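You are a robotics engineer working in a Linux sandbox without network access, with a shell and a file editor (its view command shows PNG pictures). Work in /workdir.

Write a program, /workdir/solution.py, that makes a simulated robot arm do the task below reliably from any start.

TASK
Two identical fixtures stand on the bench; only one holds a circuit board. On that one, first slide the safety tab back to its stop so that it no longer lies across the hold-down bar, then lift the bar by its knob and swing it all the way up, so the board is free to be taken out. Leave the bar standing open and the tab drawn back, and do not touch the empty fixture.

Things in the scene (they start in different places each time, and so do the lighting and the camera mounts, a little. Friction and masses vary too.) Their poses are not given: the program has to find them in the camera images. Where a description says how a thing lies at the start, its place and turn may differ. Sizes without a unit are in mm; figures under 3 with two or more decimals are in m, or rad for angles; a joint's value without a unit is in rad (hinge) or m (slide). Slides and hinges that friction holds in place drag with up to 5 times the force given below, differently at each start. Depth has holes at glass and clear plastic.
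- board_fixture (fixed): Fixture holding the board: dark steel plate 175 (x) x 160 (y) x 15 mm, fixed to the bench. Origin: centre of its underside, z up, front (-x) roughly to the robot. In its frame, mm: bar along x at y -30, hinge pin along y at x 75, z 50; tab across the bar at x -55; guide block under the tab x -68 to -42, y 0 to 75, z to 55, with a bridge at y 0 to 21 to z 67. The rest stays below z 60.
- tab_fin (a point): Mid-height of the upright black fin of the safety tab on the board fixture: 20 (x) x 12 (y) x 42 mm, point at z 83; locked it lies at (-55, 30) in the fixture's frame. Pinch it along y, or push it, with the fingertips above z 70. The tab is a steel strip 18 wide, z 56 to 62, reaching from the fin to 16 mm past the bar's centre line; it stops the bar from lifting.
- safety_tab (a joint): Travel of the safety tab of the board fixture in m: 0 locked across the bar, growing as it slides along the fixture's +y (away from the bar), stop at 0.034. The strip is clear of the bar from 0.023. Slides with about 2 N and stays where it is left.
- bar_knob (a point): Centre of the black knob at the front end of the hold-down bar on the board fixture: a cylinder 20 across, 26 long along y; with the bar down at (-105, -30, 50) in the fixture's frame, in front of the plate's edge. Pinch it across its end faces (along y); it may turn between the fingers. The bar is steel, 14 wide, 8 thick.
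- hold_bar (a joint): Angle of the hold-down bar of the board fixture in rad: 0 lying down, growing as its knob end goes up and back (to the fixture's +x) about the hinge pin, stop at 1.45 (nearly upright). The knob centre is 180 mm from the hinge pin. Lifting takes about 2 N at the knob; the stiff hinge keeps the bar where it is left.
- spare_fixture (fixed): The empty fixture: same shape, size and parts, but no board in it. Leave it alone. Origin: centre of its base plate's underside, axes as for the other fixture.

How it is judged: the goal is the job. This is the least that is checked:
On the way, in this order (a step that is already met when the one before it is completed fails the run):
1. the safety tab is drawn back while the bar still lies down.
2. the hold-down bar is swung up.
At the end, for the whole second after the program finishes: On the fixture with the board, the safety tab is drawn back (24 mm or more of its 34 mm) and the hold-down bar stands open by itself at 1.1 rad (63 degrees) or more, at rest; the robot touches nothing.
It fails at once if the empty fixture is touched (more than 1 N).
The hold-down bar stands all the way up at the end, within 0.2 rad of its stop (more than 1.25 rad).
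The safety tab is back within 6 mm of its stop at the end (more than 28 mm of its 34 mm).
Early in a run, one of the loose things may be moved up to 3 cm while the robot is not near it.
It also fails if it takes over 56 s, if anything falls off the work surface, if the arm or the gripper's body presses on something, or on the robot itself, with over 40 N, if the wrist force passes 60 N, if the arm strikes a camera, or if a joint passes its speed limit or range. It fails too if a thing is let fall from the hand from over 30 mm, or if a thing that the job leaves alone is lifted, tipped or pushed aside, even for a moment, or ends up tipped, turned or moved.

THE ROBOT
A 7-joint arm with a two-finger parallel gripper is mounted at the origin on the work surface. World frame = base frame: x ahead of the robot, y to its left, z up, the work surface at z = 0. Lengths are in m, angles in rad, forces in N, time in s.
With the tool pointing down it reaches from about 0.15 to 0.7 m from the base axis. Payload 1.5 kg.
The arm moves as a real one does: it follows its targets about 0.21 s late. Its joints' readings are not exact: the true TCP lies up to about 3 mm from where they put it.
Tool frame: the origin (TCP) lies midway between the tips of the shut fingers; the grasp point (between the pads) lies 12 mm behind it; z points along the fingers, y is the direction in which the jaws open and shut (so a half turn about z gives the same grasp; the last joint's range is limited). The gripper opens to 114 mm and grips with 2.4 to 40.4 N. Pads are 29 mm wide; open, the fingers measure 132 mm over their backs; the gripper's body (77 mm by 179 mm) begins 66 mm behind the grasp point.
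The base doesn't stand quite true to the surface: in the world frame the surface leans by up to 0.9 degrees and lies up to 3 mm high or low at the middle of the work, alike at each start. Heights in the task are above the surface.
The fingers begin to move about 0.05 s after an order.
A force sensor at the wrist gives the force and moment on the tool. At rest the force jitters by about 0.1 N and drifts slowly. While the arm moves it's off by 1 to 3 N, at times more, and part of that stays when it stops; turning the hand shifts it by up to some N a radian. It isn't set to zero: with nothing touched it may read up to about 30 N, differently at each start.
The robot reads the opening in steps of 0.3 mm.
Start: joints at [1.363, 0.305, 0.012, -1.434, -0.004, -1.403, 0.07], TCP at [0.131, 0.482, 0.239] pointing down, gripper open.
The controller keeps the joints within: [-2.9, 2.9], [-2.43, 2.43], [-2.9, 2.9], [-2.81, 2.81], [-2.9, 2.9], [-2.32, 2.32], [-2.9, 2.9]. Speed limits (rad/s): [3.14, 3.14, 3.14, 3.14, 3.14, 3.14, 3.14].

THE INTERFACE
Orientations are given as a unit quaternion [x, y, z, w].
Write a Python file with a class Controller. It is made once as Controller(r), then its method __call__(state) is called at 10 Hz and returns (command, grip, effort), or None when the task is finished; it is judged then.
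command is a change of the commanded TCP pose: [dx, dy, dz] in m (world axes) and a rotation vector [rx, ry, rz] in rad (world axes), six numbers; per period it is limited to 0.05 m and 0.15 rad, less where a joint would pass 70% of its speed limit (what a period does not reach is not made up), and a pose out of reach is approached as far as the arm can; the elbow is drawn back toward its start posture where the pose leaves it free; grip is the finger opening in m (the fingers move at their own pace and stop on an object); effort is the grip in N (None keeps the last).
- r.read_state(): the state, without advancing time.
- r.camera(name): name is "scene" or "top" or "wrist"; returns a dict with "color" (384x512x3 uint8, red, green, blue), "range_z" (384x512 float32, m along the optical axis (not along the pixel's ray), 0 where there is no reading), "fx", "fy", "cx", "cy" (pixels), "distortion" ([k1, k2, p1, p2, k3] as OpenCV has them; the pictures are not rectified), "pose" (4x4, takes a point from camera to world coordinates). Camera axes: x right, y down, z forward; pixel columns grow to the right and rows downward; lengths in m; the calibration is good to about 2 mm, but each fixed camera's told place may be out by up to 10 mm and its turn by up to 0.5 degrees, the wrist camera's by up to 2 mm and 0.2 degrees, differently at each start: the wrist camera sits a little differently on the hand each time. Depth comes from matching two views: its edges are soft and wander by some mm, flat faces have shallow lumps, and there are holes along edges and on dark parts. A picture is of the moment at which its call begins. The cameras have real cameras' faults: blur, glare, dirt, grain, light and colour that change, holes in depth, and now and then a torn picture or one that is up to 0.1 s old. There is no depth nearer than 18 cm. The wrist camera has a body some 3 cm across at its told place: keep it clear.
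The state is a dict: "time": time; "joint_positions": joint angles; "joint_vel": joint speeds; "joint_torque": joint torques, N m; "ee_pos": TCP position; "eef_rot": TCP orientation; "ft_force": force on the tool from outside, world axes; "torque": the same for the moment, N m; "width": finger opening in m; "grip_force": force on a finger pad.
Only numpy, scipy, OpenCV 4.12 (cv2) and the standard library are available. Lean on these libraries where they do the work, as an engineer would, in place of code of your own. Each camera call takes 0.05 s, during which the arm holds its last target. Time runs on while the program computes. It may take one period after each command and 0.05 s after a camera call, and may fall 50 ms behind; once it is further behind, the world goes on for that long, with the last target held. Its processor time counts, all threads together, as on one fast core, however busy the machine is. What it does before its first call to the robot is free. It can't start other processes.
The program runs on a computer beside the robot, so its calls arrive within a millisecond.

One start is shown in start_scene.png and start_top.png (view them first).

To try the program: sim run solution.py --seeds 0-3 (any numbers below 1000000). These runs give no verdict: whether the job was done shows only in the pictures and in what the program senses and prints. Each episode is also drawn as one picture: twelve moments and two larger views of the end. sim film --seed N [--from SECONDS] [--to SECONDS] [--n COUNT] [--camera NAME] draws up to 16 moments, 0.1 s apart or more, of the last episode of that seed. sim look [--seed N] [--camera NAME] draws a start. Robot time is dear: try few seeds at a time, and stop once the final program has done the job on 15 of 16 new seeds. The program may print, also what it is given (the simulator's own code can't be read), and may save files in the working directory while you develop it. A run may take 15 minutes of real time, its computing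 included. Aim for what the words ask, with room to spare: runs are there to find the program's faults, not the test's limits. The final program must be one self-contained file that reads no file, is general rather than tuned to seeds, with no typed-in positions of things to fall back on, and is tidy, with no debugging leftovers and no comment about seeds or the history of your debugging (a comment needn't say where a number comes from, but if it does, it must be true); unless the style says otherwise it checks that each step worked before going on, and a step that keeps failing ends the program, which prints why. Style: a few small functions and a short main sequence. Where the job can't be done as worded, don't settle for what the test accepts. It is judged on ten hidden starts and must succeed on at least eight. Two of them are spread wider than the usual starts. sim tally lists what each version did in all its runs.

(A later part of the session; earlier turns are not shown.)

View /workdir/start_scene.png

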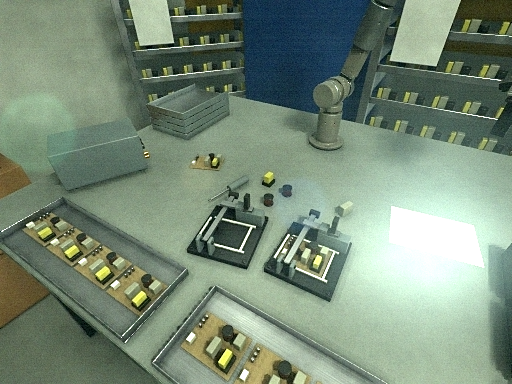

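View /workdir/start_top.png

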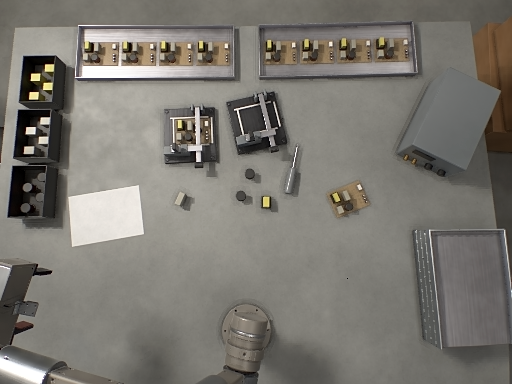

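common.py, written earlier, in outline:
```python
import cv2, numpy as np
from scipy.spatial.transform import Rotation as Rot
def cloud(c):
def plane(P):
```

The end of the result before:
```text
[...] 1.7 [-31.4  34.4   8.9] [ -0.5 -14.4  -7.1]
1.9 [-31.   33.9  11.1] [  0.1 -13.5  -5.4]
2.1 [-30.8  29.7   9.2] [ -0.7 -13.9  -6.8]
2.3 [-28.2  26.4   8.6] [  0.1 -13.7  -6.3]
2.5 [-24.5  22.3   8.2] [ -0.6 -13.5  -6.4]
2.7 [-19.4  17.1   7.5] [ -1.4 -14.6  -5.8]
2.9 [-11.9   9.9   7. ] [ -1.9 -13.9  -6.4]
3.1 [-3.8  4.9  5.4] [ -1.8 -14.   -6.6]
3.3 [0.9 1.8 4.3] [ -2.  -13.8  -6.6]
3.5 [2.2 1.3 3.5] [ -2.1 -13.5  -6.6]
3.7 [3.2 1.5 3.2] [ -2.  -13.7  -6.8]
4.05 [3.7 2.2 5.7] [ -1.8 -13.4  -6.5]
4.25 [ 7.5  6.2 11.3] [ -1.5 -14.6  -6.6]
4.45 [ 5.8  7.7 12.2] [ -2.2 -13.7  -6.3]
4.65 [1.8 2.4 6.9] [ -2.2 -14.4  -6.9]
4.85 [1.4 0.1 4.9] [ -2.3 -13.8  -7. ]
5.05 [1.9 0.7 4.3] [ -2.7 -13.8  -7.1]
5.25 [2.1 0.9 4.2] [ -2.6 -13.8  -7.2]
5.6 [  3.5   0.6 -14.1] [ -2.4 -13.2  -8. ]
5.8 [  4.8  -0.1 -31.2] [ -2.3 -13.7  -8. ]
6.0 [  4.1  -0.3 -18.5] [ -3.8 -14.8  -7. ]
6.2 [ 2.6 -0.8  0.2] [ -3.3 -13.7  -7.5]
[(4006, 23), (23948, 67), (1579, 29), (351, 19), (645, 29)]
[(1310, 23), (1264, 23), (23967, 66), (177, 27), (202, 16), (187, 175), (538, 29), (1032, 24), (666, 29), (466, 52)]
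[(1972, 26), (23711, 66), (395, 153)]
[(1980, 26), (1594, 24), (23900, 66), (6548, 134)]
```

```bash
cd /workdir; cat > kin.py <<'E'
from common import *
import pickle,glob
from scipy.optimize import least_squares
L=[]
for f in sorted(glob.glob('w_*')): d=pickle.load(open(f,'rb'));L+=d['log']
def fk(q,p,sg):
    R=np.eye(3);x=np.zeros(3)
    for i,(ax,l) in enumerate(zip('zyzyzyz',[p[0],0,p[1],0,p[2],0,p[3]])):
        R=R@Rot.from_euler(ax,sg[i]*q[i]).as_matrix(); x=x+R@[{2:p[4],3:p[5],5:p[6]}.get(i,0),0,l]
    return x
for a in(1,-1):
  for b in (1,-1):
    sg=[1,1,a,-1,b,-1,1]
    r=least_squares(lambda p:np.concatenate([fk(s['joint_positions'],p,sg)-s['ee_pos'] for s,_,_ in L[::4]]),[.3,.4,.4,.2,0,0,0]);print(sg,r.x.round(4),np.abs(r.fun).max())
E
python3 kin.py
```

```text
[1, 1, 1, -1, 1, -1, 1] [0.498  0.3821 0.4169 0.3336 0.0232 0.2148 0.003 ] 0.040804319136311565
[1, 1, 1, -1, -1, -1, 1] [ 0.2577  0.1496  0.3423  0.0546 -0.0642  0.1019 -0.2408] 0.09760225597556094
[1, 1, -1, -1, 1, -1, 1] [-1.5896  0.9209  0.0565  0.1554  0.0268 -1.1872  0.2107] 0.262956285159343
[1, 1, -1, -1, -1, -1, 1] [-1.796   0.508  -0.062  -0.2032 -0.2468 -1.2456 -0.3399] 0.26873151531029016
```

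```bash
cd /workdir; cat > kin.py <<'E'
from common import *
import pickle,glob,itertools
L=[]
for f in sorted(glob.glob('w_*')): d=pickle.load(open(f,'rb'));L+=d['log']
Q=np.array([s['joint_positions'] for s,_,_ in L]);P=np.array([s['ee_pos'] for s,_,_ in L]);RR=Rot.from_quat([s['eef_rot'] for s,_,_ in L])
def frames(Q,sg,axs):
    R=Rot.identity(len(Q));o=[]
    for i,ax in enumerate(axs): R=R*Rot.from_euler(ax,sg[i]*Q[:,i:i+1]);o.append(R)
    return o
res=[]
for axs in('zyzyzyz','zyzyzyx','zyzyxyx','zyxyxyx'):
 for sg in itertools.product((1,-1),repeat=7):
    E=frames(Q,sg,axs)[-1].inv()*RR;res.append(((E*E[0].inv()).magnitude().max(),sg,axs))
res.sort();print(res[:3]);_,sg,axs=res[0]
Fs=frames(Q,sg,axs)
A=np.concatenate([Fs[0].as_matrix()[:,:,[2]],Fs[1].as_matrix()[:,:,[2]],Fs[2].as_matrix()[:,:,[0]],Fs[3].as_matrix()[:,:,[0,2]],Fs[5].as_matrix()[:,:,[0,2]]],2).reshape(-1,7)
k=np.linalg.lstsq(A,P.ravel(),rcond=None)[0];print(k.round(4),np.abs(A@k-P.ravel()).max())
E
python3 kin.py
```

```text
[(np.float64(1.2396952585191334e-15), (1, 1, 1, -1, 1, -1, 1), 'zyzyzyz'), (np.float64(0.5600222168597262), (1, -1, 1, 1, -1, -1, -1), 'zyzyzyz'), (np.float64(0.6918282808112755), (1, 1, -1, -1, 1, -1, 1), 'zyzyzyz')]
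[0.5039 0.3848 0.0232 0.2187 0.4182 0.0046 0.3376] 0.04116088513029506
```

```bash
cd /workdir; cat >> kin.py <<'E'
A=np.concatenate([np.tile(np.eye(3),(len(Q),1,1))]+[f.as_matrix() for f in Fs],2).reshape(-1,24)
k=np.linalg.lstsq(A,P.ravel(),rcond=1e-9)[0];print(k.round(4).reshape(-1,3),np.abs(A@k-P.ravel()).max())
E
python3 kin.py
```

```text
[(np.float64(1.2396952585191334e-15), (1, 1, 1, -1, 1, -1, 1), 'zyzyzyz'), (np.float64(0.5600222168597262), (1, -1, 1, 1, -1, -1, -1), 'zyzyzyz'), (np.float64(0.6918282808112755), (1, 1, -1, -1, 1, -1, 1), 'zyzyzyz')]
[0.5039 0.3848 0.0232 0.2187 0.4182 0.0046 0.3376] 0.04116088513029506
[[ 0.      0.      0.101 ]
 [-0.      0.0288  0.101 ]
 [-0.      0.0288  0.2192]
 [ 0.     -0.0281  0.2192]
 [ 0.     -0.0281  0.1859]
 [ 0.     -0.0174  0.1859]
 [-0.     -0.0174  0.1597]
 [-0.     -0.      0.1597]] 8.604228440844963e-16
```

```bash
cd /workdir; cat > solution.py <<'E'
"""Draw back the safety tab and swing up the hold-down bar of the fixture with the board.

The top camera finds both fixtures by their shape. The wrist camera confirms the board,
refines the pose and checks each step. Tab and bar are pinched and led to their stops,
with the hand yielding to sideways forces. Lengths are in m, angles in rad, forces in N.
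"""
from typing import NamedTuple

import cv2
import numpy as np
from scipy.spatial.transform import Rotation as Rot

# The fixture, in its own frame. Boxes are (x0, x1, y0, y1, top), lowest first.
SHAPE = 1e-3 * np.array([
    (-87.5, 87.5, -80, 80, 15),  # plate
    (-105, 80, -37, -23, 54),    # bar
    (-68, -42, 0, 75, 55),       # guide block
    (-115, -95, -43, -17, 58),   # knob
    (-64, -46, -46, 30, 62),     # tab
    (-68, -42, 0, 21, 67),       # bridge
    (-65, -45, 24, 36, 104),     # fin
])
FIN_GRASP = np.array([-0.055, 0.030, 0.091])  # keeps the fingertips above the bridge
FIN_WIDTH, FIN_TOP, TAB_STOP = 0.012, 0.104, 0.034
HINGE = np.array([0.075, -0.030, 0.050])
KNOB_WIDTH, BAR_LENGTH, BAR_STOP = 0.026, 0.180, 1.45
BOARD_HEIGHT = 0.019  # mean height of the board's nest above which it counts as filled
TAB_DONE, BAR_DONE = 0.030, 1.35

# The hand.
PERIOD = 0.1
FULL_OPENING, GRASP_DEPTH, EFFORT = 0.114, 0.012, 20.0
VIEW_POINT, VIEW_TILT = np.array([-0.060, 0.0, 0.290]), 0.4  # clear of the bar at any angle
SWING_TILT = 0.4  # forward lean gained over the swing, for reach
BUMP_FORCE, JAM_FORCE, STOP_FORCE = 15.0, 30.0, 6.0
COMPLIANCE, FORCE_NOISE = 5e-5, 3.0  # m per N and period; force that is not yielded to
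ATTEMPTS, TIME_LIMIT = 3, 54.0


class Failure(Exception):
    """A step did not work; the message says why."""


class Frame(NamedTuple):
    origin: np.ndarray
    rotation: Rot

    def to_world(self, points):
        return self.origin + self.rotation.apply(points)

    def to_local(self, points):
        return (points - self.origin) @ self.rotation.as_matrix()

    def moved(self, x, y, yaw):
        return Frame(self.to_world([x, y, 0.0]), self.rotation * Rot.from_euler("z", yaw))

    def hand_pose(self, grasp_point, tilt=0.0):
        """TCP pose with the jaws along y and the fingers down, leaning towards +x by tilt."""
        rotation = self.rotation * Rot.from_euler("xy", [np.pi, -tilt])
        return self.to_world(grasp_point) + rotation.apply([0, 0, GRASP_DEPTH]), rotation


# ---------------------------------------------------------------- seeing

def point_cloud(robot, camera):
    """World points from the median of three depth pictures, taken at rest."""
    shots = [robot.camera(camera) for _ in range(3)]
    shot = shots[-1]
    depth = np.median([s["range_z"] for s in shots], axis=0)
    rows, cols = np.nonzero(depth > 0)
    if len(rows) < depth.size // 10:
        raise Failure(f"the {camera} camera gives no depth")
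    matrix = np.array([[shot["fx"], 0, shot["cx"]], [0, shot["fy"], shot["cy"]], [0, 0, 1]])
    pixels = np.c_[cols, rows].astype(np.float32)[:, None]
    rays = cv2.undistortPoints(pixels, matrix, np.asarray(shot["distortion"]))[:, 0]
    points = np.c_[rays, np.ones(len(rays))] * depth[rows, cols, None]
    return points @ shot["pose"][:3, :3].T + shot["pose"][:3, 3]


def bench_frame(points, centre, radius):
    """A frame lying on the bench at centre, from a plane fit to the points within radius."""
    local = points[::5] - [*centre, 0.0]
    local = local[(np.hypot(*local[:, :2].T) < radius) & (np.abs(local[:, 2]) < 0.04)]
    design, z = np.c_[local[:, :2], np.ones(len(local))], local[:, 2]
    plane = np.array([0.0, 0.0, np.percentile(z, 35)])
    for tolerance in (0.012, 0.008, 0.005, 0.004):
        inliers = np.abs(design @ plane - z) < tolerance
        plane = np.linalg.lstsq(design[inliers], z[inliers], rcond=None)[0]
    return Frame(np.array([*centre, plane[2]]), Rot.from_rotvec([plane[1], -plane[0], 0.0]))


def height_map(points, reach, cell):
    """Heights on a square grid that extends reach to each side of the origin."""
    half = round(reach / cell)
    edges = (np.arange(-half, half + 2) - 0.5) * cell
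    total, count = (
        cv2.GaussianBlur(np.histogram2d(*points[:, :2].T, edges, weights=w)[0], (0, 0), 1)
        for w in (points[:, 2], None))
    return (total / (count + 1e-4)).astype(np.float32)


def shape_template(yaw, cell, floor):
    """The fixture's height above floor, on a grid centred on its origin."""
    half = round(0.13 / cell)
    u, v = np.mgrid[-half:half + 1, -half:half + 1] * cell
    x, y = np.cos(yaw) * u + np.sin(yaw) * v, np.cos(yaw) * v - np.sin(yaw) * u
    heights = np.zeros(x.shape, np.float32)
    for x0, x1, y0, y1, top in SHAPE:
        heights[(x >= x0) & (x <= x1) & (y >= y0) & (y <= y1)] = max(top - floor, 0.0)
    return cv2.GaussianBlur(heights, (0, 0), 1.5)


def match_fixtures(points, frame, reach, cell, yaws, band, count):
    """The count best fixture frames around frame, judged by the heights within band."""
    local = frame.to_local(points)
    local[:, 2] = np.clip(local[:, 2], *band) - band[0]
    heights, ceiling = height_map(local, reach, cell), band[1] - band[0]
    scores = np.array([
        cv2.matchTemplate(heights, np.minimum(shape_template(yaw, cell, band[0]), ceiling),
                          cv2.TM_CCOEFF_NORMED) for yaw in yaws])
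    x, y = (np.indices(scores.shape[1:]) - scores.shape[1] // 2) * cell
    found = []
    for _ in range(count):
        k, i, j = np.unravel_index(scores.argmax(), scores.shape)
        if scores[k, i, j] > 0.6:
            found.append(frame.moved(x[i, j], y[i, j], yaws[k]))
        scores[:, np.hypot(x - x[i, j], y - y[i, j]) < 0.15] = -1
    return found


def inside(points, x, y, z):
    """The points that lie within the three (low, high) ranges."""
    low, high = np.transpose([x, y, z])
    return points[((points > low) & (points < high)).all(axis=1)]


def nest_height(local):
    """Mean height of the board's nest, between the bar and the guide block."""
    nest = inside(local, (-0.022, 0.038), (-0.010, 0.040), (0.0, 0.06))
    return nest[:, 2].mean() if len(nest) else 0.0


def tab_travel(local):
    """Travel of the tab, from the top of its fin."""
    top = inside(local, (-0.070, -0.040), (0.015, 0.080), (FIN_TOP - 0.012, FIN_TOP + 0.008))
    if len(top) < 20:
        raise Failure("the tab's fin is not to be seen")
    return np.median(top[:, 1]) - FIN_GRASP[1]


def bar_angle(local):
    """Angle of the bar, from the outer part of its upper face."""
    x, _, z = inside(local - HINGE, (-0.2, 0.03), (-0.006, 0.006), (-0.008, 0.2)).T
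    radius = np.hypot(x, z)
    outer = (radius > 0.08) & (radius < BAR_LENGTH + 0.012)
    if outer.sum() < 20:
        raise Failure("the bar is not to be seen")
    return np.median(np.arctan2(z[outer] - 0.004 * -x[outer] / radius[outer], -x[outer]))


# ---------------------------------------------------------------- moving

class Arm:
    """Motion primitives: generators that yield one command per control period."""

    def __init__(self, robot):
        self.robot = robot
        self.state = None
        self.opening = FULL_OPENING

    def command(self, shift=(0, 0, 0), turn=(0, 0, 0)):
        return np.r_[shift, turn].astype(float), self.opening, EFFORT

    def force(self):
        return np.array(self.state["ft_force"])

    def pose(self):
        return np.array(self.state["ee_pos"]), Rot.from_quat(self.state["eef_rot"])

    def wait(self, seconds):
        for _ in range(round(seconds / PERIOD)):
            yield self.command()

    def move(self, position, rotation, speed=0.3):
        """Move smoothly in a straight line and settle; give up on a bump."""
        start, start_rotation = self.pose()
        shift, turn = position - start, (rotation * start_rotation.inv()).as_rotvec()
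        duration = 0.2 + max(np.linalg.norm(shift) / speed, np.linalg.norm(turn) / 0.7)
        progress = (1 - np.cos(np.linspace(0, np.pi, int(duration / PERIOD) + 2))) / 2
        zero = self.force()
        for share in np.r_[np.diff(progress), np.zeros(4)]:
            yield self.command(share * shift, share * turn)
            if np.linalg.norm(self.force() - zero) > BUMP_FORCE:
                raise Failure("the hand bumped into something")

    def pinch(self, pose, width):
        """Come down on a part of the given width and grip it; return the no-load force."""
        position, rotation = pose
        self.opening = width + 0.026
        yield from self.move(position + [0, 0, 0.05], rotation)
        yield from self.move(position, rotation, speed=0.08)
        zero = self.force()
        self.opening = 0.0
        for _ in range(10):
            yield self.command(yield_to(self.force() - zero))
        if abs(self.state["width"] - width) > 0.005:
            raise Failure(f"the fingers closed to {self.state['width'] * 1e3:.0f} mm")
        return zero

    def lead_to_stop(self, path, travel, stop, speed, zero):
        """Lead the gripped part along path(travel) until its stop is felt."""
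        step, drag = 0.0, []
        while travel < stop + 0.010:
            step = min(step + 0.002, np.clip(0.3 * (stop - 0.004 - travel), 0.0008, speed * PERIOD))
            (here, rotation), (there, next_rotation) = path(travel), path(travel + step)
            ahead = (there - here) / np.linalg.norm(there - here)
            force = self.force() - zero
            resistance = -force @ ahead
            if np.linalg.norm(force) > JAM_FORCE:
                raise Failure("the part is jammed")
            if travel < stop - 0.004:
                drag.append(resistance)
            elif resistance > np.median(drag[-8:] or [0.0]) + STOP_FORCE:
                break
            yield self.command(there - here + yield_to(force + resistance * ahead),
                               (next_rotation * rotation.inv()).as_rotvec())
            travel += step

    def let_go(self):
        """Open the fingers a little and draw the hand back along them."""
        self.opening = min(self.state["width"] + 0.026, FULL_OPENING)
        yield from self.wait(0.5)
        position, rotation = self.pose()
        yield from self.move(position - rotation.apply([0, 0, 0.05]), rotation, speed=0.12)

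    def look(self, fixture):
        """World points of the fixture and its surroundings from the wrist camera."""
        self.opening = FULL_OPENING
        yield from self.move(*fixture.hand_pose(VIEW_POINT, VIEW_TILT))
        yield from self.wait(0.3)
        return point_cloud(self.robot, "wrist")


def yield_to(force):
    """The shift for one period that eases the given force."""
    size = np.linalg.norm(force)
    return force * COMPLIANCE * max(size - FORCE_NOISE, 0.0) / max(size, 1e-6)


# ---------------------------------------------------------------- the job

def find_board_fixture(arm):
    """Return the frame of the fixture with the board and the wrist's points in that frame."""
    points = point_cloud(arm.robot, "top")
    bench = bench_frame(points, centre=(0.45, 0.0), radius=0.45)
    candidates = match_fixtures(points, bench, reach=0.6, cell=0.005, band=(0.0, 0.11), count=2,
                                yaws=np.radians(np.arange(-90, 91, 4)))
    for rough in sorted(candidates, key=lambda f: -nest_height(f.to_local(points))):
        close = yield from arm.look(rough)
        bench = bench_frame(close, centre=rough.origin[:2], radius=0.2)
        yaws = rough.rotation.as_euler("zyx")[0] + np.radians(np.arange(-7, 7.1, 0.5))
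        for fixture in match_fixtures(close, bench, reach=0.175, cell=0.001, band=(0.04, 0.06),
                                      count=1, yaws=yaws):
            if nest_height(fixture.to_local(close)) > BOARD_HEIGHT:
                return fixture, fixture.to_local(close)
    raise Failure("no fixture with a board was found")


def draw_tab(arm, fixture, seen):
    def path(travel):
        return fixture.hand_pose(FIN_GRASP + [0, travel, 0])

    travel = tab_travel(seen)
    zero = yield from arm.pinch(path(travel), FIN_WIDTH)
    yield from arm.lead_to_stop(path, travel, TAB_STOP, 0.03, zero)


def raise_bar(arm, fixture, seen):
    def path(arc):
        angle = arc / BAR_LENGTH
        knob = HINGE + BAR_LENGTH * np.array([-np.cos(angle), 0, np.sin(angle)])
        return fixture.hand_pose(knob, SWING_TILT * angle / BAR_STOP)

    arc = max(bar_angle(seen), 0.0) * BAR_LENGTH
    zero = yield from arm.pinch(path(arc), KNOB_WIDTH)
    yield from arm.lead_to_stop(path, arc, BAR_STOP * BAR_LENGTH, 0.06, zero)


def until_done(arm, fixture, seen, action, measure, goal):
    """Do the action until the wrist camera measures at least goal; return the last view."""
    for _ in range(ATTEMPTS):
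        try:
            yield from action(arm, fixture, seen)
        except Failure as failure:
            print(f"{action.__name__}: {failure}")
        yield from arm.let_go()
        seen = fixture.to_local((yield from arm.look(fixture)))
        value = measure(seen)
        print(f"{action.__name__}: {measure.__name__} is {value:.3f}, needs {goal:.3f}")
        if value >= goal:
            return seen
    raise Failure(f"{action.__name__} fell short {ATTEMPTS} times")


def job(arm):
    try:
        fixture, seen = yield from find_board_fixture(arm)
        seen = yield from until_done(arm, fixture, seen, draw_tab, tab_travel, TAB_DONE)
        seen = yield from until_done(arm, fixture, seen, raise_bar, bar_angle, BAR_DONE)
        print(f"Done: tab at {tab_travel(seen) * 1e3:.1f} mm, bar at {bar_angle(seen):.2f} rad")
    except Failure as failure:
        print(f"Stopped: {failure}")


class Controller:
    def __init__(self, r):
        self.arm = Arm(r)
        self.commands = job(self.arm)

    def __call__(self, state):
        if state["time"] > TIME_LIMIT:
            print("Stopped: out of time")
            return None
        self.arm.state = state
        return next(self.commands, None)
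E
cat > off.py <<'E'
from solution import *
import pickle,glob,time
class Rb:
    def __init__(s,c): s.c=c;s.i=0
    def camera(s,n): s.i+=1;return s.c[s.i%len(s.c)]
for f in sorted(glob.glob('w_*')):
    d=pickle.load(open(f,'rb'));t=time.time()
    P=point_cloud(Rb(d['top']),'top');b=bench_frame(P,(.45,0),.45)
    C=match_fixtures(P,b,.6,.005,np.radians(np.arange(-90,91,4)),(0,.11),4)
    print(time.time()-t,[(c.origin.round(3),nest_height(c.to_local(P)).round(4)) for c in C])
    for cs,st,(x,y,a) in d['w']:
        t=time.time();P=point_cloud(Rb(cs),'wrist');b=bench_frame(P,(x,y),.2)
        F,=match_fixtures(P,b,.175,.001,a+np.radians(np.arange(-7,7.1,.5)),(.04,.06),1);l=F.to_local(P)
        print((F.origin*1e3).round(1),F.rotation.as_euler('zyx',degrees=True).round(2),'knob',(F.to_world([-.105,-.03,.05])*1e3).round(1),'nest %.4f tab %.4f bar %.3f'%(nest_height(l),tab_travel(l),bar_angle(l)),'t %.2f'%(time.time()-t), np.median(inside(l,(-.07,-.04),(.015,.08),(.092,.112)),0).round(4))
E
python3 off.py
```

```text
0.1051781177520752 [(array([ 0.595, -0.12 ,  0.005]), np.float64(0.0145)), (array([0.62 , 0.255, 0.006]), np.float64(0.0306)), (array([ 0.03 ,  0.   , -0.001]), np.float64(0.0226)), (array([0.145, 0.41 , 0.001]), np.float64(0.0025))]
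[601.5 252.5  -4. ] [-1.5  -0.47  0.04] knob [495.3 225.2  45.1] nest 0.0311 tab 0.0033 bar 0.003 t 0.17 [-0.0504  0.0333  0.1034]
[603.5 251.5  -3.6] [-1.5  -0.63 -0.08] knob [497.2 224.3  45.3] nest 0.0309 tab 0.0039 bar 0.003 t 0.16 [-0.0525  0.0339  0.1034]
[606.5 250.5  -3.7] [-1.5  -0.68 -0.17] knob [500.2 223.4  45.1] nest 0.0310 tab 0.0041 bar 0.001 t 0.17 [-0.0559  0.0341  0.1029]
[ 578.5 -119.5   -3.7] [-29.   -0.5  -0. ] knob [471.7 -94.8  45.4] nest 0.0150 tab 0.0010 bar 0.005 t 0.17 [-0.0501  0.031   0.1034]
[ 580.5 -120.5   -3.8] [-29.    -0.45  -0.09] knob [473.7 -95.8  45.4] nest 0.0150 tab 0.0003 bar 0.004 t 0.16 [-0.0535  0.0303  0.1036]
[ 582.5 -122.5   -3.9] [-29.    -0.44  -0.14] knob [475.7 -97.7  45.3] nest 0.0149 tab 0.0007 bar 0.002 t 0.16 [-0.056   0.0307  0.1032]
0.09656810760498047 [(array([ 0.53 ,  0.165, -0.011]), np.float64(0.0161)), (array([ 0.57 , -0.275, -0.014]), np.float64(0.029)), (array([ 0.01 ,  0.02 , -0.015]), np.float64(0.0269)), (array([ 0.135,  0.305, -0.012]), np.float64(0.0031))]
[526.5 148.5  -3.5] [13.   -0.39  0.1 ] knob [430.6  95.6  45.8] nest 0.0151 tab 0.0011 bar 0.003 t 0.17 [-0.051   0.0311  0.1032]
[528.5 148.5  -2.7] [13.   -0.46 -0.  ] knob [432.5  95.7  46.5] nest 0.0151 tab 0.0008 bar 0.003 t 0.17 [-0.0545  0.0308  0.1036]
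[530.5 148.5  -2.6] [13.   -0.47 -0.11] knob [434.5  95.7  46.7] nest 0.0152 tab 0.0012 bar 0.004 t 0.17 [-0.0575  0.0312  0.1021]
[ 568.5 -285.5   -3.3] [13.5  -0.42  0.04] knob [ 473.  -339.2   46. ] nest 0.0309 tab 0.0047 bar 0.002 t 0.17 [-0.0504  0.0347  0.1033]
[ 569.5 -285.5   -2.8] [13.5  -0.5  -0.09] knob [ 474.  -339.1   46.4] nest 0.0309 tab 0.0036 bar 0.002 t 0.16 [-0.0537  0.0336  0.1034]
[ 572.5 -285.5   -2.8] [13.5  -0.56 -0.25] knob [ 476.9 -339.    46.5] nest 0.0313 tab 0.0048 bar 0.002 t 0.16 [-0.0574  0.0348  0.1027]
```

```bash
cd /workdir; cat > off2.py <<'E'
from solution import *
import pickle,glob,time
class Rb:
    def __init__(s,c): s.c=c;s.i=0
    def camera(s,n): s.i+=1;return s.c[s.i%len(s.c)]
ims=[]
for f in sorted(glob.glob('w_*')):
    d=pickle.load(open(f,'rb'));t=time.time()
    for cs,st,(x,y,a) in d['w']:
        P=point_cloud(Rb(cs),'wrist');b=bench_frame(P,(x,y),.2);o=[]
        for band in((.04,.06),(.047,.054),(.05,.07),(.05,.105)):
            F,=match_fixtures(P,b,.175,.001,a+np.radians(np.arange(-7,7.1,.5)),band,1);l=F.to_local(P)
            o.append((F.origin[:2]*1e3).round(1).tolist())
        k=inside(l,(-.13,-.09),(-.05,-.01),(.056,.07))
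        print(o,'fin',(np.median(inside(l,(-.07,-.04),(.015,.08),(.098,.112)),0)*1e3).round(1),'knob',(np.median(k,0)*1e3).round(1))
        h=height_map(l,.13,.001)[::-1,::-1]
        im=cv2.resize(cv2.applyColorMap(np.clip((h-.035)/.04*255,0,255).astype('u1'),cv2.COLORMAP_TURBO),None,fx=2,fy=2)
        for x0,x1,y0,y1,z in SHAPE*1e3: cv2.rectangle(im,(int(261-2*y0),int(261-2*x0)),(int(261-2*y1),int(261-2*x1)),(255,255,255))
        ims.append(im)
cv2.imwrite('m.png',np.vstack([np.hstack(ims[:3]),np.hstack(ims[6:9])]))
E
python3 off2.py
```

View /workdir/m.png

```text
[[601.5, 252.5], [602.5, 252.5], [602.5, 257.5], [601.5, 258.5]] fin [-49.7  28.9 103.7] knob [-101.  -33.   59.]
[[603.5, 251.5], [603.5, 252.5], [603.5, 255.5], [604.5, 258.5]] fin [-52.7  28.2 103.7] knob [-103.4  -33.5   59.2]
[[606.5, 250.5], [606.5, 250.5], [606.5, 254.5], [606.5, 255.5]] fin [-56.1  28.5 103.4] knob [-104.7  -34.9   59. ]
[[578.5, -119.5], [579.5, -119.5], [580.5, -118.5], [580.5, -117.5]] fin [-50.6  29.1 103.8] knob [-101.8  -29.6   58.9]
[[580.5, -120.5], [580.5, -120.5], [581.5, -118.5], [581.5, -118.5]] fin [-53.   28.6 103.8] knob [-102.7  -30.5   59. ]
[[582.5, -122.5], [582.5, -121.5], [582.5, -121.5], [583.5, -120.5]] fin [-55.7  28.9 103.6] knob [-105.7  -30.2   59.1]
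[[526.5, 148.5], [526.5, 148.5], [526.5, 149.5], [525.5, 148.5]] fin [-50.3  30.4 103.6] knob [-100.   -28.6   58.9]
[[528.5, 148.5], [528.5, 148.5], [527.5, 150.5], [528.5, 151.5]] fin [-54.5  29.1 103.8] knob [-105.1  -28.1   58.9]
[[530.5, 148.5], [530.5, 148.5], [529.5, 150.5], [529.5, 150.5]] fin [-56.9  29.  103. ] knob [-105.3  -30.3   59. ]
[[568.5, -285.5], [568.5, -285.5], [567.5, -281.5], [567.5, -278.5]] fin [-50.8  28.8 103.6] knob [-102.8  -32.7   58.8]
[[569.5, -285.5], [569.5, -285.5], [569.5, -282.5], [568.5, -279.5]] fin [-53.7  28.3 103.6] knob [-103.6  -33.6   58.9]
[[572.5, -285.5], [572.5, -285.5], [571.5, -281.5], [570.5, -279.5]] fin [-56.8  28.7 103.1] knob [-104.9  -36.    58.9]
```

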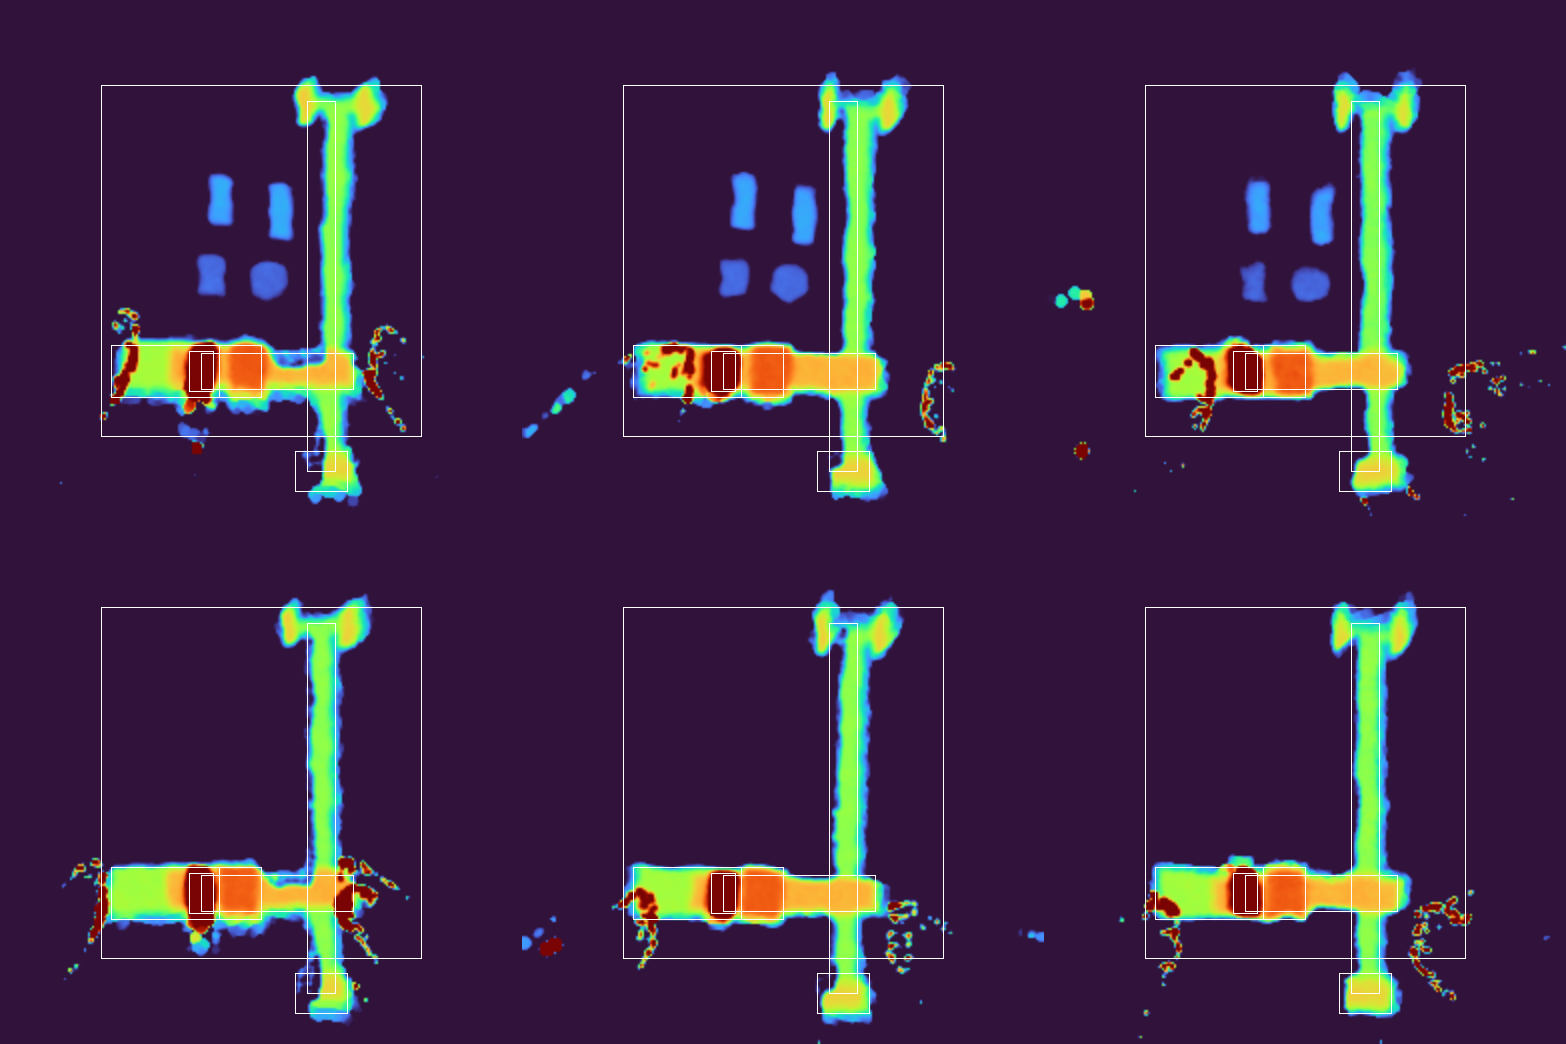

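```bash
cd /workdir; sed -i 's/np.array(\[-0.060, 0.0, 0.290\]), 0.4 /np.array([-0.085, -0.020, 0.290]), 0.27 /; s/> 0.6:/> 0.7:/' solution.py
cat > tail.py <<'E'

import pickle as _p, time as _t
_C=Controller; _fb=find_board_fixture; _pc=point_cloud; _L={'log':[],'cl':[]}
def find_board_fixture(arm):
    F,s=yield from _fb(arm); _L['F']=(F.origin,F.rotation.as_quat())
    print('fixture',F.origin.round(4),F.rotation.as_euler('zyx',degrees=True).round(1),'tab0 %.4f bar0 %.3f nest %.4f'%(tab_travel(s),bar_angle(s),nest_height(s)))
    return F,s
def point_cloud(r,c):
    P=_pc(r,c); _L['cl'].append((c,P.astype('f4'))); return P
class Controller(_C):
    def __call__(s,st):
        o=_C.__call__(s,st)
        g=s.commands; n=[]
        while g is not None and getattr(g,'gi_frame',None): n.append(g.gi_code.co_name); g=g.gi_yieldfrom
        _L['log'].append((dict(st),o,'/'.join(n[2:])))
        if o is None:
            fn='l_%d.pkl'%(_t.time()*1000); _p.dump(_L,open(fn,'wb')); print(fn)
        return o
E
cat > show.py <<'E'
import sys,pickle,numpy as np
from scipy.spatial.transform import Rotation as Rot
L=pickle.load(open(sys.argv[1],'rb'));o,q=L['F'];R=Rot.from_quat(q);z=None
np.set_printoptions(suppress=True,linewidth=200,formatter={'float':'{:7.1f}'.format})
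for st,c,n in L['log']:
    if n.endswith('pinch/move') or z is None: z=st['ft_force']
    if n.endswith('pinch') or 'lead' in n or n=='let_go/wait' or len(sys.argv)>2:
        g=R.inv().apply(st['ee_pos']-Rot.from_quat(st['eef_rot']).apply([0,0,.012])-o)*1e3;d=g-[75,-30,50];a=np.arctan2(d[2],-d[0]);f=R.inv().apply(st['ft_force']-z)
        if 'bar' in n or 'let' in n and g[2]>150: print('%.1f'%st['time'],n[-12:],'ang %.3f r %.1f y %.1f'%(a,np.hypot(d[0],d[2]),d[1]),'f(tan,rad,y)',np.array([f@[np.sin(a),0,np.cos(a)],f@[-np.cos(a),0,np.sin(a)],f[1]]),'w %.1f g %.1f'%(st['width']*1e3,st['grip_force']))
        else: print('%.1f'%st['time'],n[-12:],g,f,'w %.1f g %.1f'%(st['width']*1e3,st['grip_force']))
E
cat solution.py tail.py > dev.py; sim run dev.py --seeds 0; python3 show.py $(ls l_*|tail -1)
```

```text
seed 0: ran (30.56 s, 0.21 s of it while the program computed)
  peaks (forces smoothed over 0.04 s; joint_speed as a share of its limit): {'wrist_N': 11.26, 'joint_speed': 0.22}
  printed:
    fixture [ 0.503   0.22   -0.0009] [-7.  -0.5  0.2] tab0 -0.0002 bar0 -0.001 nest 0.0307
    draw_tab: tab_travel is 0.026, needs 0.030
    draw_tab: tab_travel is 0.025, needs 0.030
    draw_tab: tab_travel is 0.026, needs 0.030
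    Stopped: draw_tab fell short 3 times
    l_1799213332327.pkl
seed 0 drawn, picture: /workdir/pics/film_4_0.png
1 run
6.0 aw_tab/pinch [  -55.2    29.8    90.2] [   -0.1     0.1     0.1] w 38.2 g 0.0
6.1 aw_tab/pinch [  -55.2    29.8    89.8] [   -0.1     0.0     0.1] w 35.5 g 0.0
6.2 aw_tab/pinch [  -55.3    29.7    89.5] [   -0.1    -0.1    -0.0] w 25.7 g 0.0
6.3 aw_tab/pinch [  -55.3    30.2    89.2] [   -0.9     1.0     0.1] w 14.8 g 0.5
6.4 aw_tab/pinch [  -55.5    31.6    89.1] [    2.1    -0.4    -0.1] w 11.8 g 20.0
6.5 aw_tab/pinch [  -55.4    31.5    89.1] [    0.0     0.7     2.7] w 11.8 g 20.0
6.6 aw_tab/pinch [  -55.4    31.5    89.1] [    0.3     1.5     2.6] w 11.8 g 20.0
6.7 aw_tab/pinch [  -55.4    31.5    89.1] [    0.8     1.8     1.5] w 11.8 g 20.0
6.8 aw_tab/pinch [  -55.4    31.5    89.1] [    1.2     2.3     0.4] w 11.8 g 20.0
6.9 aw_tab/pinch [  -55.4    31.4    89.1] [    1.3     3.1    -0.7] w 11.8 g 20.0
7.0 lead_to_stop [  -55.4    31.4    89.2] [    1.7     3.6    -1.7] w 11.8 g 20.0
7.1 lead_to_stop [  -55.4    31.4    89.2] [    1.9     4.3    -2.9] w 11.8 g 20.0
7.2 lead_to_stop [  -55.4    31.4    89.2] [    2.4     4.2    -2.7] w 11.8 g 20.0
7.3 lead_to_stop [  -55.4    31.5    89.2] [    3.9     3.6    -5.0] w 11.8 g 20.0
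7.4 lead_to_stop [  -55.4    31.5    89.3] [    3.9     2.8   -10.5] w 11.8 g 20.0
7.5 lead_to_stop [  -55.3    31.7    89.3] [    2.4     0.6    -9.7] w 11.8 g 20.0
7.6 lead_to_stop [  -55.3    31.8    89.2] [    0.8    -3.2    -7.2] w 11.8 g 20.1
7.7 lead_to_stop [  -55.3    32.0    89.2] [   -1.0    -4.9    -6.0] w 11.8 g 20.2
7.8 lead_to_stop [  -55.2    32.1    89.2] [   -2.3    -9.6    -2.3] w 12.2 g 20.2
7.9 lead_to_stop [  -55.2    33.8    89.1] [   -3.2    -9.7    -0.8] w 12.2 g 20.3
8.0 lead_to_stop [  -55.2    36.8    89.1] [   -3.2   -10.2    -1.1] w 12.2 g 20.3
8.1 lead_to_stop [  -55.2    38.9    89.1] [   -3.0   -10.0    -0.9] w 12.2 g 20.3
8.2 lead_to_stop [  -55.2    40.6    89.1] [   -3.4    -9.9    -0.7] w 12.2 g 20.3
8.3 lead_to_stop [  -55.2    41.8    89.1] [   -3.2   -10.2    -0.9] w 12.2 g 20.3
8.4 lead_to_stop [  -55.2    42.8    89.1] [   -3.2   -10.2    -0.8] w 12.2 g 20.3
8.5 lead_to_stop [  -55.2    43.6    89.1] [   -3.2    -9.8    -1.0] w 12.2 g 20.3
8.6 lead_to_stop [  -55.2    44.4    89.1] [   -3.1   -10.3    -1.1] w 12.2 g 20.3
8.7 lead_to_stop [  -55.2    45.3    89.1] [   -3.1   -10.3    -0.7] w 12.2 g 20.3
8.8 lead_to_stop [  -55.2    46.1    89.1] [   -3.0   -10.1    -1.0] w 12.2 g 20.3
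8.9 lead_to_stop [  -55.2    46.9    89.1] [   -3.1   -10.2    -0.8] w 12.2 g 20.3
9.0 lead_to_stop [  -55.1    47.7    89.1] [   -3.1   -10.1    -0.7] w 12.2 g 20.3
9.1 lead_to_stop [  -55.2    48.5    89.1] [   -3.4   -10.2    -0.9] w 12.2 g 20.3
9.2 lead_to_stop [  -55.2    49.3    89.1] [   -3.3   -10.4    -1.0] w 12.2 g 20.3
9.3 lead_to_stop [  -55.2    50.1    89.1] [   -3.1   -10.3    -0.8] w 12.2 g 20.3
9.4 lead_to_stop [  -55.1    50.9    89.1] [   -3.2   -10.0    -0.6] w 12.2 g 20.3
9.5 lead_to_stop [  -55.1    51.7    89.1] [   -3.2   -10.0    -1.0] w 12.2 g 20.3
9.6 lead_to_stop [  -55.1    52.5    89.1] [   -2.8   -10.2    -0.6] w 12.2 g 20.3
9.7 lead_to_stop [  -55.1    53.3    89.1] [   -3.2   -10.2    -1.0] w 12.2 g 20.3
9.8 lead_to_stop [  -55.1    54.1    89.1] [   -3.2   -10.3    -0.8] w 12.2 g 20.3
9.9 lead_to_stop [  -55.1    54.9    89.1] [   -3.2   -10.1    -0.8] w 12.2 g 20.3
10.0 lead_to_stop [  -55.1    55.7    89.1] [   -3.3   -10.1    -0.9] w 12.2 g 20.3
10.1 lead_to_stop [  -55.1    56.5    89.0] [   -3.2   -10.1    -0.7] w 12.2 g 20.3
10.2 let_go/wait [  -55.1    57.3    89.0] [   -3.3    -9.9    -0.8] w 12.2 g 20.3
10.3 let_go/wait [  -55.1    58.7    88.9] [   -2.4    -8.3    -2.6] w 14.5 g 4.1
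10.4 let_go/wait [  -55.1    63.5    88.9] [   -1.4    -3.7    -4.0] w 24.3 g 1.9
10.5 let_go/wait [  -55.0    68.8    89.6] [   -0.1    -3.3    -2.9] w 34.9 g 1.7
10.6 let_go/wait [  -54.9    70.3    89.6] [   -0.9    -3.8    -1.6] w 37.8 g 1.7
16.1 aw_tab/pinch [  -55.0    56.0    90.2] [    0.2    -0.1     0.1] w 38.2 g 0.0
16.2 aw_tab/pinch [  -55.0    56.0    90.0] [    0.0     0.0     0.1] w 35.5 g 0.0
16.3 aw_tab/pinch [  -55.1    56.0    89.9] [    0.1    -0.0     0.1] w 25.7 g 0.0
16.4 aw_tab/pinch [  -55.1    56.0    89.9] [    0.1    -0.1     0.2] w 14.5 g 0.0
16.5 aw_tab/pinch [  -55.2    57.3    89.9] [    2.1    -0.5    -1.0] w 11.8 g 20.0
16.6 aw_tab/pinch [  -55.2    57.2    89.9] [    0.2     1.4     0.7] w 11.8 g 20.0
16.7 aw_tab/pinch [  -55.2    57.2    89.9] [    1.0     0.9     0.2] w 11.8 g 20.0
16.8 aw_tab/pinch [  -55.2    57.2    89.9] [    1.5     0.8    -0.2] w 11.8 g 20.0
16.9 aw_tab/pinch [  -55.2    57.2    89.9] [    1.3     1.5     0.2] w 11.8 g 20.0
17.0 aw_tab/pinch [  -55.2    57.2    89.9] [    1.3     1.7     0.3] w 11.8 g 20.0
17.1 lead_to_stop [  -55.2    57.2    89.9] [    1.3     2.1     0.5] w 11.8 g 20.0
17.2 lead_to_stop [  -55.2    57.2    89.9] [    1.2     2.4     0.4] w 11.8 g 20.0
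17.3 lead_to_stop [  -55.2    57.2    89.9] [    1.5     2.7     0.1] w 11.8 g 20.0
17.4 lead_to_stop [  -55.2    57.2    89.9] [    1.6     2.8     1.5] w 11.8 g 20.0
17.5 lead_to_stop [  -55.2    57.2    89.8] [    1.5     2.6     1.8] w 11.8 g 20.0
17.6 lead_to_stop [  -55.1    57.3    89.8] [    0.7     1.8     2.3] w 11.8 g 20.0
17.7 lead_to_stop [  -55.1    57.3    89.8] [    0.2     0.7     3.1] w 11.8 g 20.0
17.8 lead_to_stop [  -55.1    57.4    89.8] [   -0.4    -0.6     4.2] w 11.8 g 20.0
17.9 lead_to_stop [  -55.1    57.4    89.8] [   -0.7    -0.5     4.2] w 11.8 g 20.0
18.0 lead_to_stop [  -55.0    57.4    89.8] [   -0.7    -1.3     4.2] w 11.8 g 20.0
18.1 lead_to_stop [  -55.1    57.5    89.8] [   -1.4    -3.3     5.4] w 11.8 g 20.0
18.2 let_go/wait [  -55.0    57.5    89.8] [   -2.3    -3.9     6.0] w 11.8 g 20.0
18.3 let_go/wait [  -54.6    58.5    89.1] [   -0.4    -2.2     1.6] w 14.5 g 1.1
18.4 let_go/wait [  -54.7    63.3    88.8] [    1.0    -1.2     1.0] w 24.3 g 0.5
18.5 let_go/wait [  -55.1    67.0    89.0] [    0.0    -0.4     0.1] w 34.5 g 0.0
18.6 let_go/wait [  -56.1    67.5    89.1] [   -0.2    -0.2     0.4] w 37.5 g 0.0
23.9 aw_tab/pinch [  -55.0    55.9    90.1] [    0.1    -0.2     0.0] w 38.2 g 0.0
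24.0 aw_tab/pinch [  -55.1    55.9    90.0] [   -0.3    -0.1     0.1] w 35.5 g 0.0
24.1 aw_tab/pinch [  -55.1    55.9    89.9] [    0.0     0.1     0.1] w 25.7 g 0.0
24.2 aw_tab/pinch [  -55.2    55.9    89.8] [   -0.0    -0.7     0.2] w 14.8 g 0.8
24.3 aw_tab/pinch [  -55.3    57.3    89.8] [    2.0    -0.4    -0.7] w 11.8 g 20.0
24.4 aw_tab/pinch [  -55.2    57.2    89.8] [    0.4     1.3     0.8] w 11.8 g 20.0
24.5 aw_tab/pinch [  -55.2    57.2    89.8] [    0.5     1.2     0.6] w 11.8 g 20.0
24.6 aw_tab/pinch [  -55.2    57.2    89.8] [    1.8     1.0    -0.2] w 11.8 g 20.0
24.7 aw_tab/pinch [  -55.2    57.2    89.8] [    1.1     1.7    -0.1] w 11.8 g 20.0
24.8 aw_tab/pinch [  -55.2    57.2    89.8] [    1.1     2.1    -0.1] w 11.8 g 20.0
24.9 lead_to_stop [  -55.2    57.2    89.8] [    1.2     2.4     0.0] w 11.8 g 20.0
25.0 lead_to_stop [  -55.2    57.2    89.8] [    1.1     2.8     0.0] w 11.8 g 20.0
25.1 lead_to_stop [  -55.2    57.2    89.8] [    1.6     3.0    -0.6] w 11.8 g 20.0
25.2 lead_to_stop [  -55.2    57.2    89.8] [    1.8     3.3     1.7] w 11.8 g 20.0
25.3 lead_to_stop [  -55.2    57.2    89.8] [    1.5     2.8     2.0] w 11.8 g 20.0
25.4 lead_to_stop [  -55.2    57.2    89.8] [    0.8     2.3     2.4] w 11.8 g 20.0
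25.5 lead_to_stop [  -55.2    57.3    89.8] [    0.6     0.7     3.3] w 11.8 g 20.0
25.6 lead_to_stop [  -55.1    57.4    89.8] [   -0.2    -0.3     4.2] w 11.8 g 20.0
25.7 lead_to_stop [  -55.1    57.4    89.8] [   -1.0    -0.7     4.5] w 11.8 g 20.0
25.8 lead_to_stop [  -55.1    57.4    89.8] [   -0.4    -1.5     4.3] w 11.8 g 20.0
25.9 lead_to_stop [  -55.1    57.5    89.8] [   -1.4    -3.0     5.4] w 11.8 g 20.0
26.0 let_go/wait [  -55.1    57.5    89.8] [   -2.7    -3.5     5.9] w 11.8 g 20.0
26.1 let_go/wait [  -54.7    58.5    89.1] [   -0.1    -2.5     2.3] w 14.5 g 1.2
26.2 let_go/wait [  -54.8    63.3    88.8] [    0.7    -1.3    -0.3] w 24.3 g 0.7
26.3 let_go/wait [  -55.4    67.4    89.0] [    0.2    -0.4    -0.1] w 34.5 g 0.0
26.4 let_go/wait [  -56.6    68.1    89.1] [   -0.2    -0.1    -0.1] w 37.5 g 0.0
```

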